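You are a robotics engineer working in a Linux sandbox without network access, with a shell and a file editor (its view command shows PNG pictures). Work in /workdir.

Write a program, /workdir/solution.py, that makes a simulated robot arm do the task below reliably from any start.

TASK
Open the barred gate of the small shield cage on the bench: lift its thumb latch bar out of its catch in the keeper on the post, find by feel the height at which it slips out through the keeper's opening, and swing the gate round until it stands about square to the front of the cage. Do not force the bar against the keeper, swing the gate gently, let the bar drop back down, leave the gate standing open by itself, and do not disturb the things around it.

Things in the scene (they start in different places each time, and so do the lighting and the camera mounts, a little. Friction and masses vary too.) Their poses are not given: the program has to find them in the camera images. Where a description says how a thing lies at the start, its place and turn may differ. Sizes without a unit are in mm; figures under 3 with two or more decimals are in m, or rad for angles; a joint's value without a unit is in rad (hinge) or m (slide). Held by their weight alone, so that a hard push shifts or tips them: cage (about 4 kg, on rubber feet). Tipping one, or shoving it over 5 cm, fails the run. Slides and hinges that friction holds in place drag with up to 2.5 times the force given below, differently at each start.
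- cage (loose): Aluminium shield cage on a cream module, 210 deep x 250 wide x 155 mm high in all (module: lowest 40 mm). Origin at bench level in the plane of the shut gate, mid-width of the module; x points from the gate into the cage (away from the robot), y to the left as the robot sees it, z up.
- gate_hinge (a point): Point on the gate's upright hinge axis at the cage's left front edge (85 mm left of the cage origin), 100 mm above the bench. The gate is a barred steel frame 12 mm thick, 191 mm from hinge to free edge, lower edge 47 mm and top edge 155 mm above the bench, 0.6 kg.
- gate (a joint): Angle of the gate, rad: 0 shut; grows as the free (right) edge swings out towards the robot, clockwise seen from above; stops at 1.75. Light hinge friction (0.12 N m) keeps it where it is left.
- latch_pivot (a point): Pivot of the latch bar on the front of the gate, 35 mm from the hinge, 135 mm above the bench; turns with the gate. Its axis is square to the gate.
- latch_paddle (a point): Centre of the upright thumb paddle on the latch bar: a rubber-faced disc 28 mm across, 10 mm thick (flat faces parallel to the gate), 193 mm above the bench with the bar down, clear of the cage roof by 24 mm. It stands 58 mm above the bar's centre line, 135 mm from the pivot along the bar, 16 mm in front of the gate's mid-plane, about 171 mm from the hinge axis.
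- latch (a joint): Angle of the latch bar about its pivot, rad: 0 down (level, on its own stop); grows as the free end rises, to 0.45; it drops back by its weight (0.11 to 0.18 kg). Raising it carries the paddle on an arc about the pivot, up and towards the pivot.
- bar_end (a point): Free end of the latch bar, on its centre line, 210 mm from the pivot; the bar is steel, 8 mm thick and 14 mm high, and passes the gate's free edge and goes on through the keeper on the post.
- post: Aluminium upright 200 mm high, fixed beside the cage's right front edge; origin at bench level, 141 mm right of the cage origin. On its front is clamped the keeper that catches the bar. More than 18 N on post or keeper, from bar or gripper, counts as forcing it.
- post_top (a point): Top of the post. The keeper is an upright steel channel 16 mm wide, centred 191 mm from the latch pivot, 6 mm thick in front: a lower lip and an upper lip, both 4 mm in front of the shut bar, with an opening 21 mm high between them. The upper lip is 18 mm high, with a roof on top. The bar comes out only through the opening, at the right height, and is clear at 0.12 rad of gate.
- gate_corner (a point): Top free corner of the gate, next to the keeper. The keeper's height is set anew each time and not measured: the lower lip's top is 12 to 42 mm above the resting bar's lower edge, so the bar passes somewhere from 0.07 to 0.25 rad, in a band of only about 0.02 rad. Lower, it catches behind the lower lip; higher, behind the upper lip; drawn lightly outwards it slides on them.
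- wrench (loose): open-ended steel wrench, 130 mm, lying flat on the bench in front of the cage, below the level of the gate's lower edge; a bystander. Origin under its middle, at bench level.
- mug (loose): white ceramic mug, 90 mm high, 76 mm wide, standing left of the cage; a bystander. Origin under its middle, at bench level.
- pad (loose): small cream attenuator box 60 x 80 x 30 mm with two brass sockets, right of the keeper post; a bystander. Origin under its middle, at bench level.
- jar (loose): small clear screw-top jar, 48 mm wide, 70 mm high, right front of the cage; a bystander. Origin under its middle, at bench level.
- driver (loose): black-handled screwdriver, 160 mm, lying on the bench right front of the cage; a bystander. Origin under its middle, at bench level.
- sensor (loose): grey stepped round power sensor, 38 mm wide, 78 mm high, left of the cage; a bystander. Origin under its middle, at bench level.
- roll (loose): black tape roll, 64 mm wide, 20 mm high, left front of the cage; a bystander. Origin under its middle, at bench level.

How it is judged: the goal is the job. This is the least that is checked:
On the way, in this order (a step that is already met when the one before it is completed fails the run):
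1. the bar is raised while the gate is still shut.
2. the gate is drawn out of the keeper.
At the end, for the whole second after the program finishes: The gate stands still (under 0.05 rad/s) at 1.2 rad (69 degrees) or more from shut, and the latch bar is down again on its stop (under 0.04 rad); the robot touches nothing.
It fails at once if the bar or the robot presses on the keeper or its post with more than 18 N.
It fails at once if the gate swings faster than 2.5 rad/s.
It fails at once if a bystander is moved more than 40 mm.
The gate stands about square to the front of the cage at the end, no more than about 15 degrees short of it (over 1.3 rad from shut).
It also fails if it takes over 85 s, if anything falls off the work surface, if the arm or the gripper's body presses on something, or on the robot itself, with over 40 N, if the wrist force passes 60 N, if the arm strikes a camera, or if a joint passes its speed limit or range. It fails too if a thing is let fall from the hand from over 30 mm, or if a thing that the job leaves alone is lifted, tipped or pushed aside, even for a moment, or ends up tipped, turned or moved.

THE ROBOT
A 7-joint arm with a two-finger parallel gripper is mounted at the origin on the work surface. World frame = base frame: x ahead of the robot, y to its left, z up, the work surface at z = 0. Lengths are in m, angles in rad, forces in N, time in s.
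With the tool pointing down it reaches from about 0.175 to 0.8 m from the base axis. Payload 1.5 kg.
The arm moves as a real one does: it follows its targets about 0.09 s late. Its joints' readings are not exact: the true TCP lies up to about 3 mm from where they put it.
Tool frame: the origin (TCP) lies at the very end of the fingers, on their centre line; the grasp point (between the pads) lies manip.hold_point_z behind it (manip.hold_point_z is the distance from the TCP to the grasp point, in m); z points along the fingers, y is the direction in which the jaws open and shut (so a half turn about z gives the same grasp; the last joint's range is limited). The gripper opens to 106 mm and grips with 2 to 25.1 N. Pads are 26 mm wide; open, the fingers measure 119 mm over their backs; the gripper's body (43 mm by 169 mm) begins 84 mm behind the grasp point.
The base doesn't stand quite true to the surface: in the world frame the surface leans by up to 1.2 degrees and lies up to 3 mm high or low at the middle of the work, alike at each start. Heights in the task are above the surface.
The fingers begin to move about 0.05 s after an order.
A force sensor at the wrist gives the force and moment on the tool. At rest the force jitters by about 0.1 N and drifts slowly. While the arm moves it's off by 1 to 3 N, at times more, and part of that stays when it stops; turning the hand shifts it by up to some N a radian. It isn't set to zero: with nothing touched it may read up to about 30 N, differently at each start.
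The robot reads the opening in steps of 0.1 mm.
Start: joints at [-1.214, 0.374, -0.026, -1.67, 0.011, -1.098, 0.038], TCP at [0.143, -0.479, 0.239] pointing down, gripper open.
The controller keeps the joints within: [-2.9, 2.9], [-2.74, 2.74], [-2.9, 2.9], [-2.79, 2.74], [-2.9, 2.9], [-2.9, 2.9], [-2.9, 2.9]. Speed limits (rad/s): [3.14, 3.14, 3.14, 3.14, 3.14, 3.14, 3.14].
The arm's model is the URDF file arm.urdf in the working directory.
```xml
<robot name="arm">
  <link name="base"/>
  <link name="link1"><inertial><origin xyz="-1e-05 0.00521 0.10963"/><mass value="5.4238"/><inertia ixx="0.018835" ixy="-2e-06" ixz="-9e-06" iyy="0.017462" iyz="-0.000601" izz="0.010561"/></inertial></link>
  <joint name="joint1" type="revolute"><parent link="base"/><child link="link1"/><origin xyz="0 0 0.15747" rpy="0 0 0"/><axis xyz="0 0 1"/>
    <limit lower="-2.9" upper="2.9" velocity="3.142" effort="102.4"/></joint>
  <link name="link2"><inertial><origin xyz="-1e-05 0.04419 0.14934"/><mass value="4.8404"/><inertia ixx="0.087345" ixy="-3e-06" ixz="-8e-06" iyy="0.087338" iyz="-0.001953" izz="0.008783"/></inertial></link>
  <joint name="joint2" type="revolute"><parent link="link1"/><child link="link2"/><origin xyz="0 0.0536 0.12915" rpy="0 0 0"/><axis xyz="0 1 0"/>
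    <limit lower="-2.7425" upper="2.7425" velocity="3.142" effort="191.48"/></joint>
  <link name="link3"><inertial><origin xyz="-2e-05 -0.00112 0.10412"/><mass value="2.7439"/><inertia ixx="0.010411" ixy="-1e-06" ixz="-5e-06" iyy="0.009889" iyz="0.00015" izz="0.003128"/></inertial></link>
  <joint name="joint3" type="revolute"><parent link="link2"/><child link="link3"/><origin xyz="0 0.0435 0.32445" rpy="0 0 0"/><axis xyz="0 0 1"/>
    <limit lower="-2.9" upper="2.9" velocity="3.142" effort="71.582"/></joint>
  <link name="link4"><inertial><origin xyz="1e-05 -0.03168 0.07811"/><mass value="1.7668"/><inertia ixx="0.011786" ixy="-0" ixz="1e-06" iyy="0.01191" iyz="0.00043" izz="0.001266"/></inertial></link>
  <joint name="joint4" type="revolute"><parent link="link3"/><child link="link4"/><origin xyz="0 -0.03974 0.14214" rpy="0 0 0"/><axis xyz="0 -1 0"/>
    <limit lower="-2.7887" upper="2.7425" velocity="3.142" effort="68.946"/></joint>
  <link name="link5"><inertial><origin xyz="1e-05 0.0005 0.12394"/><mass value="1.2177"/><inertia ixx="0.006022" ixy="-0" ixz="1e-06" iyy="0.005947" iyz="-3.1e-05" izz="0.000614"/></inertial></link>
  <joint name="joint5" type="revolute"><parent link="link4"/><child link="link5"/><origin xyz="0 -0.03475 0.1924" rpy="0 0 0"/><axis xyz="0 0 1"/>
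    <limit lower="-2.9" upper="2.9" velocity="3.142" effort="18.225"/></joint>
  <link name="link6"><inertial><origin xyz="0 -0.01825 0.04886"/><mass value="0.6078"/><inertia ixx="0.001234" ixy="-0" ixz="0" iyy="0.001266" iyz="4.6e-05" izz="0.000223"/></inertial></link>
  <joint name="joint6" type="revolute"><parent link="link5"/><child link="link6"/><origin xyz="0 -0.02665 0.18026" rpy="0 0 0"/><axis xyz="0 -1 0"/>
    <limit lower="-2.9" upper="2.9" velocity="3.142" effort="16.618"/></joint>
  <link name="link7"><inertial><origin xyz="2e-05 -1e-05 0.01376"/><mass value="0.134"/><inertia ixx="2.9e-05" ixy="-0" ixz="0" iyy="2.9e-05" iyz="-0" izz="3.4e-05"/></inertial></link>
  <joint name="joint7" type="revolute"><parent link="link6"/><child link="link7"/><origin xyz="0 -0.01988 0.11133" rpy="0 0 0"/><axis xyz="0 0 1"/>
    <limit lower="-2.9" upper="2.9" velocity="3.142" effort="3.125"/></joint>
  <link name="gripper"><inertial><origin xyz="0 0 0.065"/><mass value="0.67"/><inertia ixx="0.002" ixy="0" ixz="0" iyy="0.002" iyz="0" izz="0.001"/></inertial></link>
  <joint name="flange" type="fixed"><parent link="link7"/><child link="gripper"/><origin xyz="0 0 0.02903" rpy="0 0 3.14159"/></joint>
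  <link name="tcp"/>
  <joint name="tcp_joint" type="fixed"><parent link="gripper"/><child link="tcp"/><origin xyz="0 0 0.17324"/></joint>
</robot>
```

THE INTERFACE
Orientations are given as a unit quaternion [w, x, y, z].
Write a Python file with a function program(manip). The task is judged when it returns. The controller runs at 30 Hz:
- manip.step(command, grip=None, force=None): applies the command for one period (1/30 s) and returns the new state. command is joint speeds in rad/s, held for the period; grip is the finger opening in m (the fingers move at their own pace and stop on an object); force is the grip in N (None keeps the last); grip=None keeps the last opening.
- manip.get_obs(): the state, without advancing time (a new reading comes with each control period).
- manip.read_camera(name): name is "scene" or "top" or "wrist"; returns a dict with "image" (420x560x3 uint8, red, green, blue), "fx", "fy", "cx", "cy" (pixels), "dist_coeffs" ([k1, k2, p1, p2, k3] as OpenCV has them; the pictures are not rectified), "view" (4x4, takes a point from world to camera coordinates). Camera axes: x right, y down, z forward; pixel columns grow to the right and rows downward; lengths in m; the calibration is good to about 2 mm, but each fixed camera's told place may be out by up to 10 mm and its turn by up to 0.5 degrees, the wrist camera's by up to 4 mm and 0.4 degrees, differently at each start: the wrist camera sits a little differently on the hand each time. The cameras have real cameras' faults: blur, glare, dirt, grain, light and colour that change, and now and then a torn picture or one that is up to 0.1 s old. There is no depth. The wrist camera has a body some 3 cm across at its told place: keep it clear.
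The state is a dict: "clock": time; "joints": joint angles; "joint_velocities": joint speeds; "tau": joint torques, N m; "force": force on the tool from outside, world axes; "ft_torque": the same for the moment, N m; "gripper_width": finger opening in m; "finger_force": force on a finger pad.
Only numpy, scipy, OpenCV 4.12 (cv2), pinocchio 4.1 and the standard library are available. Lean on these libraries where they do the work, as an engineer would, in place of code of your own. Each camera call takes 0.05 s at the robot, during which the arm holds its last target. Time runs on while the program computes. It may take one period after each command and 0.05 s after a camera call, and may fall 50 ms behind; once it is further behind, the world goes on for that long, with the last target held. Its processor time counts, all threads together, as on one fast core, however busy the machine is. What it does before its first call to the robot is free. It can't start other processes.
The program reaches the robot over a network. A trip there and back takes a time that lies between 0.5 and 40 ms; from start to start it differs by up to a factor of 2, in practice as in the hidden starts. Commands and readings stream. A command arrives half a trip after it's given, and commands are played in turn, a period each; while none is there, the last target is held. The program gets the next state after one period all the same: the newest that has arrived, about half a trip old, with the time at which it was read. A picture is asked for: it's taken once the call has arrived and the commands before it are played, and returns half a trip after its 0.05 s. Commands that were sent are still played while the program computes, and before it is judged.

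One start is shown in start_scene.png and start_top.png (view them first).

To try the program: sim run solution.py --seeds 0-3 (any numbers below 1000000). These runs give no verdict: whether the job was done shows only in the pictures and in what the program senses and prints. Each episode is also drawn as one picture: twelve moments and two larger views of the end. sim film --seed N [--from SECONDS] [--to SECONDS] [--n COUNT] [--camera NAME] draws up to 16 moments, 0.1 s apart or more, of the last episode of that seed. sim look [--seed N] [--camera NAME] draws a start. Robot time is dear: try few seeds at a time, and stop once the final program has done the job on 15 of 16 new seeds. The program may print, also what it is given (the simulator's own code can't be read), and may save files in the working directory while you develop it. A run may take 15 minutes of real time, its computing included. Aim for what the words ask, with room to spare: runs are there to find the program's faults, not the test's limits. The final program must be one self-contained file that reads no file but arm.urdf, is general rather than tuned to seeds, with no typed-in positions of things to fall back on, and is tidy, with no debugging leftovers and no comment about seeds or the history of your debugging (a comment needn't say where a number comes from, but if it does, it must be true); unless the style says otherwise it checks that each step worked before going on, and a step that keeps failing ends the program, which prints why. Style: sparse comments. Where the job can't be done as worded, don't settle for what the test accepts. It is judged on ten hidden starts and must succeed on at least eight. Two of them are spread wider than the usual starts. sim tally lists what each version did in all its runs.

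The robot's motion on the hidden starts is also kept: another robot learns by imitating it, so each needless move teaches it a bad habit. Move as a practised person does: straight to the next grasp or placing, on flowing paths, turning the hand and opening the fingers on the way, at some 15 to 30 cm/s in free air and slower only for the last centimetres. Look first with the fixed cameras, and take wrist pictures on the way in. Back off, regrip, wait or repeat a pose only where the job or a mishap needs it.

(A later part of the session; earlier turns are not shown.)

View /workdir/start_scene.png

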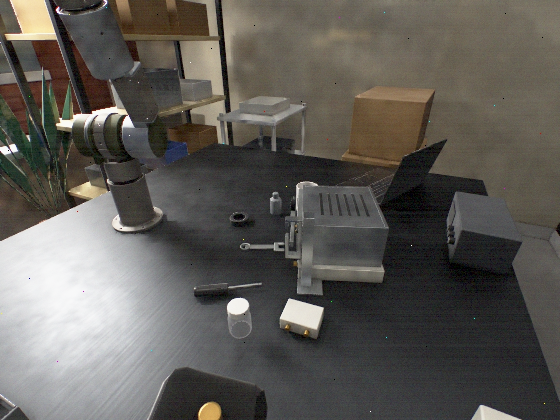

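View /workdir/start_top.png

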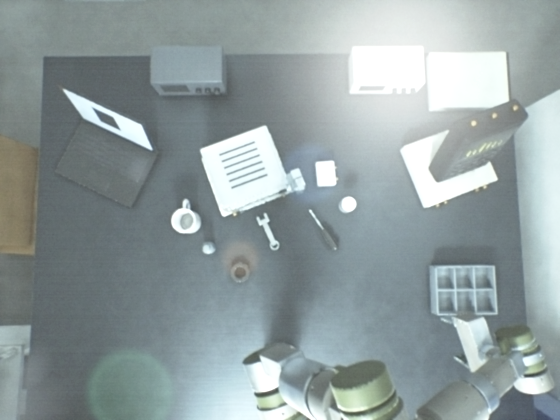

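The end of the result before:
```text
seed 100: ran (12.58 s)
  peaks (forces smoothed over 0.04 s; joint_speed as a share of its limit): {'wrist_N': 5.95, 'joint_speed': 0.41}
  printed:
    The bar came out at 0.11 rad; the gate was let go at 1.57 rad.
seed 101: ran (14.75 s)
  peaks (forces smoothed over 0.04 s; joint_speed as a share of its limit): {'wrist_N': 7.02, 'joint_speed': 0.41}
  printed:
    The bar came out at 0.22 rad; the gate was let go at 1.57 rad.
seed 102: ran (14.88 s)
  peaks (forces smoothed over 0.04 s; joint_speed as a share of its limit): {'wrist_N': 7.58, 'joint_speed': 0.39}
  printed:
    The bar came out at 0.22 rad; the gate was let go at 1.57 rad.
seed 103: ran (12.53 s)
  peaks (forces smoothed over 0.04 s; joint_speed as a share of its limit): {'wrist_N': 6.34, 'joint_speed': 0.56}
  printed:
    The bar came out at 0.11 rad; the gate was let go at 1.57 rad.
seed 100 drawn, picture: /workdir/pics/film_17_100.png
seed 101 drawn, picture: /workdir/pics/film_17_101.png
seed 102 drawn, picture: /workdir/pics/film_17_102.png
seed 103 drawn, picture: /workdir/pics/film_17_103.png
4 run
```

```bash
cd /workdir; cat > dev/ends.py <<'E'
import cv2,numpy as np,glob,sys,os
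rows=[]
for s in sys.argv[1:]:
    im=cv2.imread(max(glob.glob(f'pics/film_*_{s}.png'),key=os.path.getmtime))
    z=lambda a:cv2.resize(a,(480,450),interpolation=cv2.INTER_CUBIC)
    r=np.hstack([z(im[60:210,90:250]),z(im[510:660,990:1150]),im[675:1125,120:520],z(im[735:1035,740:1060])]); cv2.putText(r,s,(5,25),0,.9,(0,255,255),2); rows.append(r)
cv2.imwrite('dev/m.png',np.vstack(rows))
E
python3 dev/ends.py 100 101 102 103
```

View /workdir/dev/m.png

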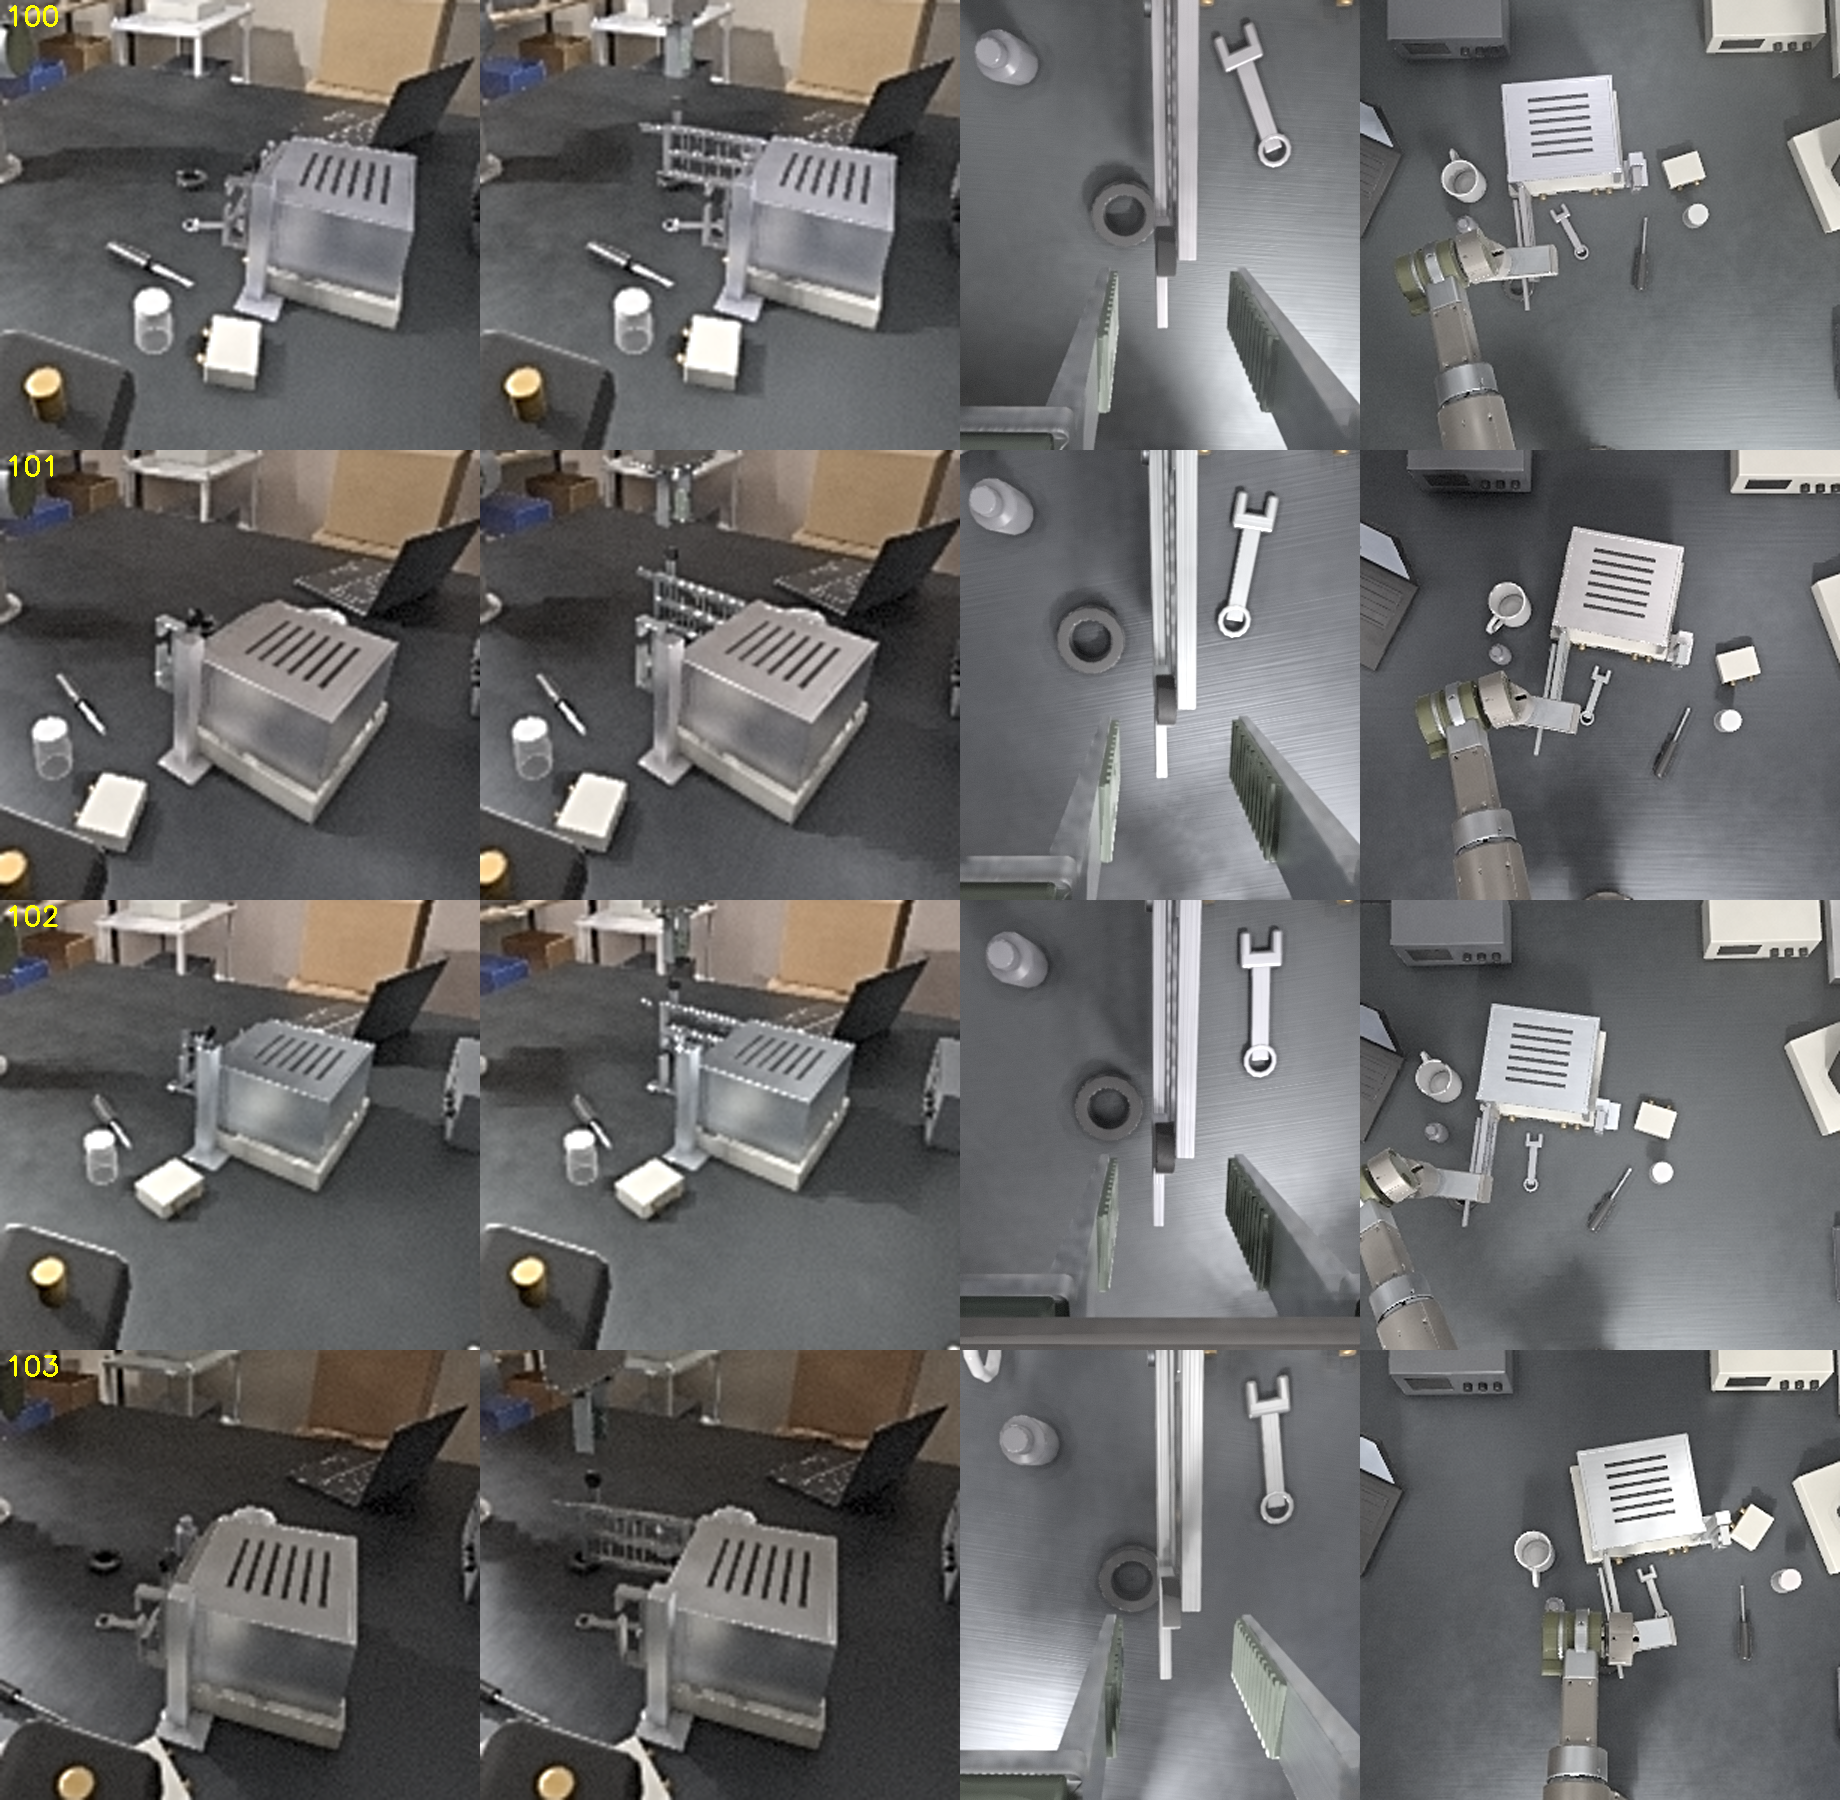

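```bash
cd /workdir; sim run solution.py --seeds 104-109 | grep -v drawn; python3 dev/ends.py 104 105 106 107 108 109
```

View /workdir/dev/m.png

```text
seed 104: ran (12.88 s)
  peaks (forces smoothed over 0.04 s; joint_speed as a share of its limit): {'wrist_N': 6.43, 'joint_speed': 0.38}
  printed:
    The bar came out at 0.13 rad; the gate was let go at 1.57 rad.
seed 105: ran (14.07 s)
  peaks (forces smoothed over 0.04 s; joint_speed as a share of its limit): {'wrist_N': 7.21, 'joint_speed': 0.38}
  printed:
    The bar came out at 0.17 rad; the gate was let go at 1.57 rad.
seed 106: ran (12.47 s)
  peaks (forces smoothed over 0.04 s; joint_speed as a share of its limit): {'wrist_N': 6.97, 'joint_speed': 0.39}
  printed:
    The bar came out at 0.10 rad; the gate was let go at 1.57 rad.
seed 107: ran (12.12 s)
  peaks (forces smoothed over 0.04 s; joint_speed as a share of its limit): {'wrist_N': 5.99, 'joint_speed': 0.53}
  printed:
    The bar came out at 0.09 rad; the gate was let go at 1.57 rad.
seed 108: ran (13.05 s)
  peaks (forces smoothed over 0.04 s; joint_speed as a share of its limit): {'wrist_N': 6.19, 'joint_speed': 0.39}
  printed:
    The bar came out at 0.13 rad; the gate was let go at 1.57 rad.
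seed 109: ran (13.54 s)
  peaks (forces smoothed over 0.04 s; joint_speed as a share of its limit): {'wrist_N': 6.86, 'joint_speed': 0.46}
  printed:
    The bar came out at 0.14 rad; the gate was let go at 1.57 rad.
6 run
```

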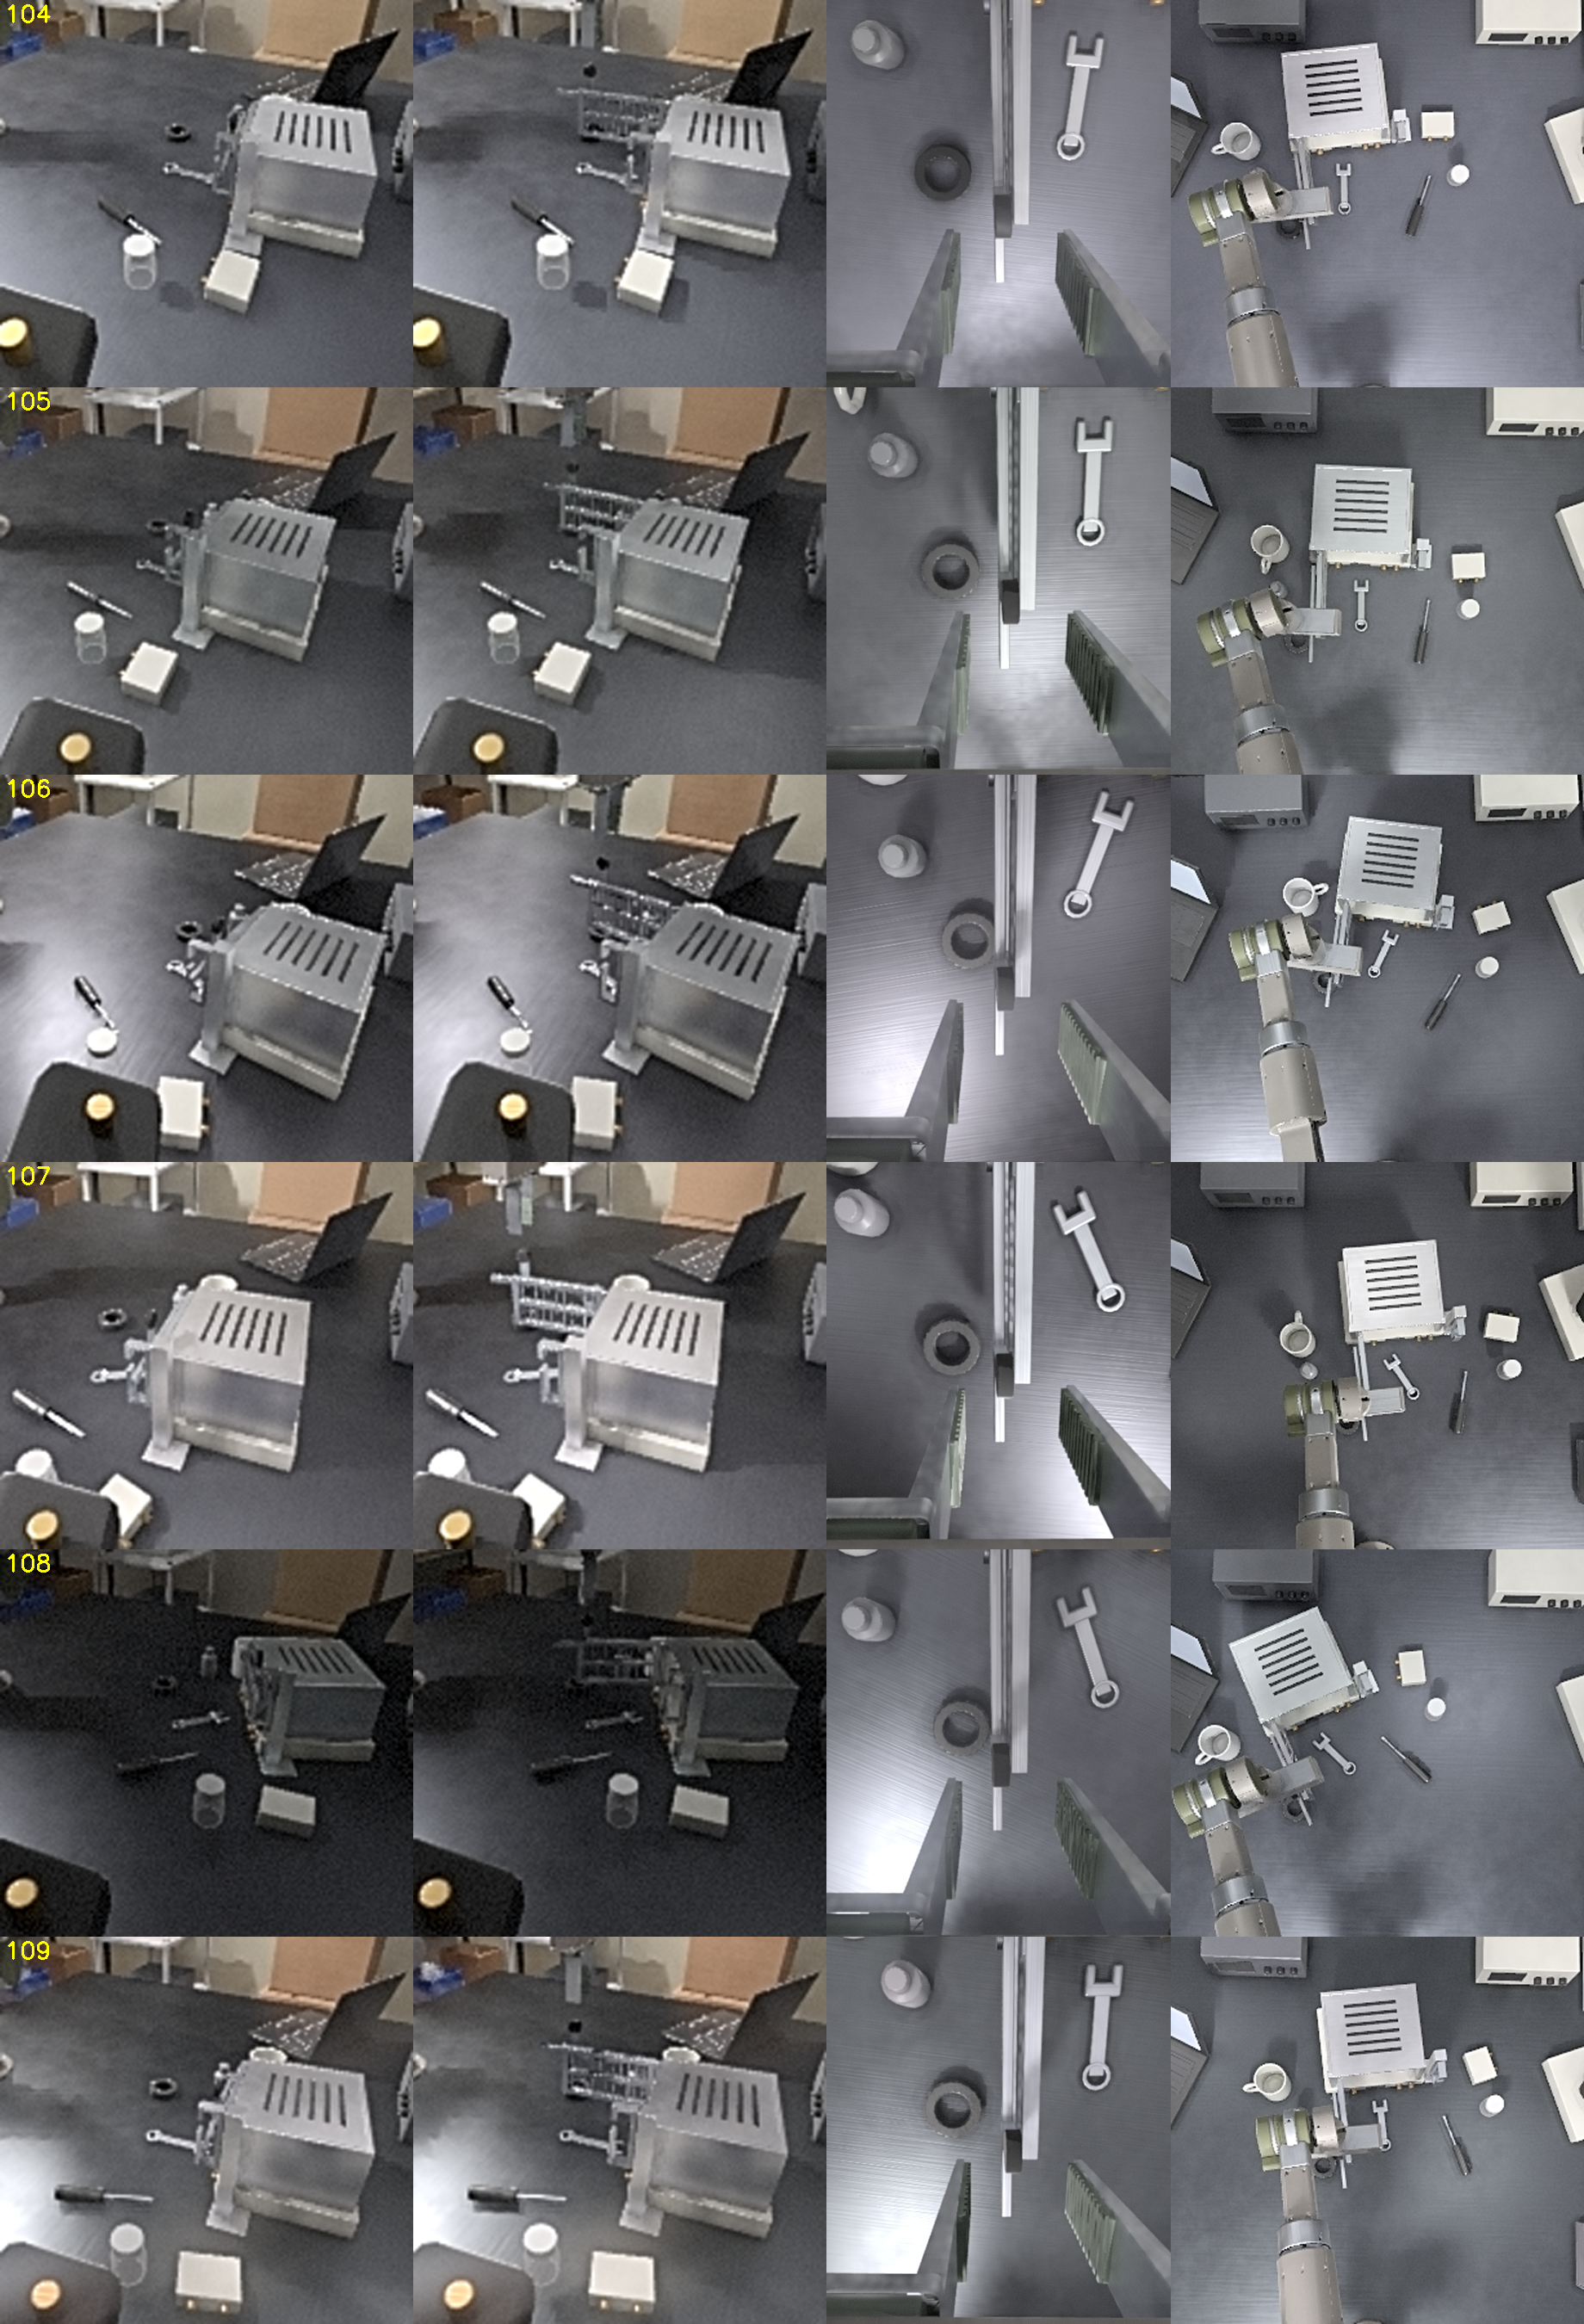

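```bash
cd /workdir; sim run solution.py --seeds 110-115 | grep -v drawn; python3 dev/ends.py 110 111 112 113 114 115; sim tally
```

View /workdir/dev/m.png

```text
seed 110: ran (12.62 s)
  peaks (forces smoothed over 0.04 s; joint_speed as a share of its limit): {'wrist_N': 6.1, 'joint_speed': 0.42}
  printed:
    The bar came out at 0.07 rad; the gate was let go at 1.57 rad.
seed 111: ran (12.44 s)
  peaks (forces smoothed over 0.04 s; joint_speed as a share of its limit): {'wrist_N': 7.09, 'joint_speed': 0.42}
  printed:
    The bar came out at 0.10 rad; the gate was let go at 1.57 rad.
seed 112: ran (13.02 s)
  peaks (forces smoothed over 0.04 s; joint_speed as a share of its limit): {'wrist_N': 7.19, 'joint_speed': 0.42}
  printed:
    The bar came out at 0.13 rad; the gate was let go at 1.57 rad.
seed 113: ran (14.11 s, 0.07 s of it while the program computed)
  peaks (forces smoothed over 0.04 s; joint_speed as a share of its limit): {'wrist_N': 7.0, 'joint_speed': 0.51}
  printed:
    The bar came out at 0.19 rad; the gate was let go at 1.57 rad.
seed 114: ran (13.81 s)
  peaks (forces smoothed over 0.04 s; joint_speed as a share of its limit): {'wrist_N': 6.71, 'joint_speed': 0.51}
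  printed:
    The bar came out at 0.18 rad; the gate was let go at 1.57 rad.
seed 115: ran (11.79 s, 0.07 s of it while the program computed)
  peaks (forces smoothed over 0.04 s; joint_speed as a share of its limit): {'wrist_N': 5.95, 'joint_speed': 0.46}
  printed:
    The bar came out at 0.09 rad; the gate was let go at 1.57 rad.
6 run
version 1, dev/grab.py: 2 runs, on seeds 0-1; peak wrist force 0 N, highest fall 0 mm, largest shift of a thing to be left alone 0 mm
version 2, dev/probe.py: 3 runs, on seeds 0-2; peak wrist force 0 N, highest fall 0 mm, largest shift of a thing to be left alone 0 mm
version 3, dev/logged.py: 2 runs, on seeds 0-1; peak wrist force 6 N, highest fall 0 mm, largest shift of a thing to be left alone 0 mm
version 4, dev/logged.py: 4 runs, on seeds 10-11,18,33; peak wrist force 9 N, highest fall 0 mm, largest shift of a thing to be left alone 0 mm
version 5, dev/fault.py: 1 runs, on seeds 0; peak wrist force 0 N, highest fall 0 mm, largest shift of a thing to be left alone 0 mm
version 6, dev/fault.py: 1 runs, on seeds 0; peak wrist force 17 N, highest fall 0 mm, largest shift of a thing to be left alone 0 mm
version 7, solution.py as it stands: 16 runs, on seeds 100-115; peak wrist force 8 N, highest fall 0 mm, largest shift of a thing to be left alone 0 mm
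```

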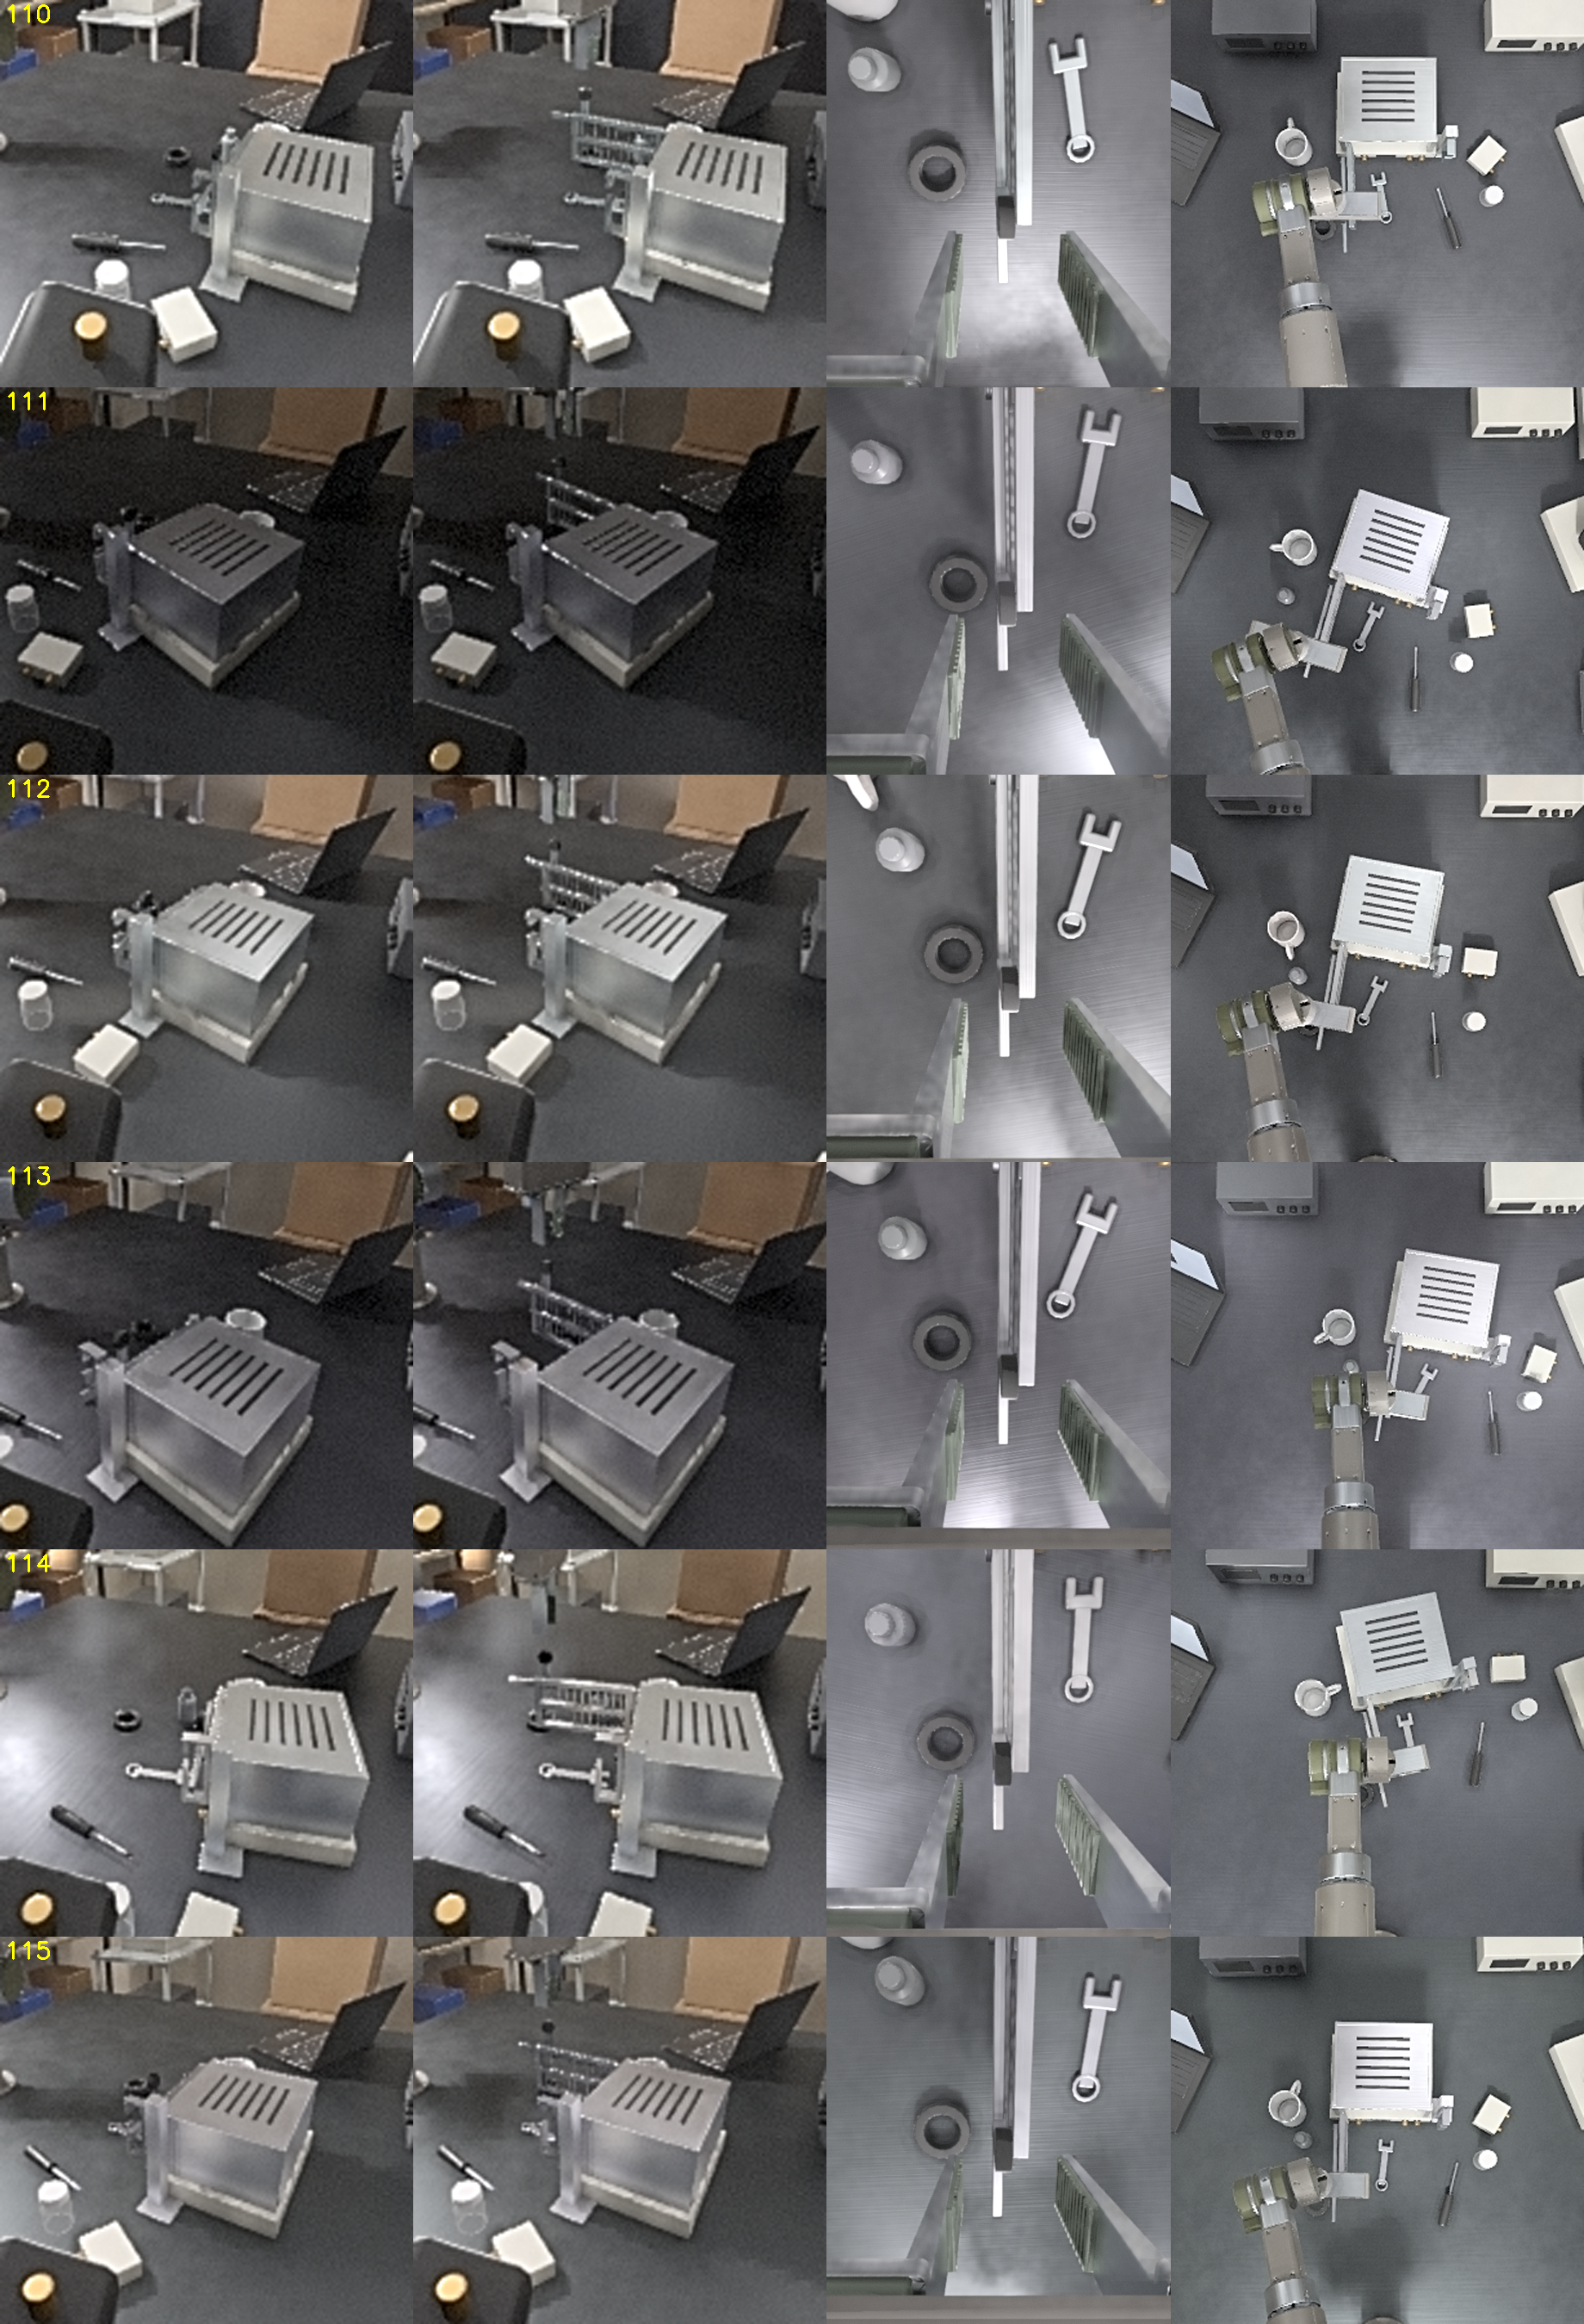

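```bash
cd /workdir; grep -n -E "print|open\(|seed|pickle|#" solution.py; wc -l solution.py
```

```text
12:# Cage geometry, in the cage's frame.
108:        self.normals = np.pad(edges[:, 2:], ((0, 0), (0, 1)))  # from dark to bright
140:                # d[6] is how far glare spreads the bright side of every edge.
170:        # The slots repeat: the front one has plain roof before it, and the dark paddle beyond that.
195:    JOINTS = [0, 1, 3, 4, 5, 6]  # the third joint is held, which keeps the elbow up
334:                # A picture may be old or torn: slow down and look again unless two agree.
363:            print("Backing off:", trouble)
381:            # The bar travels only while a lip holds it back, and yields if it meets an edge.
422:        print(f"The bar came out at {opening:.2f} rad; the gate was let go at {job.gate:.2f} rad.")
424:        print("Stopped:", failure)
424 solution.py
```

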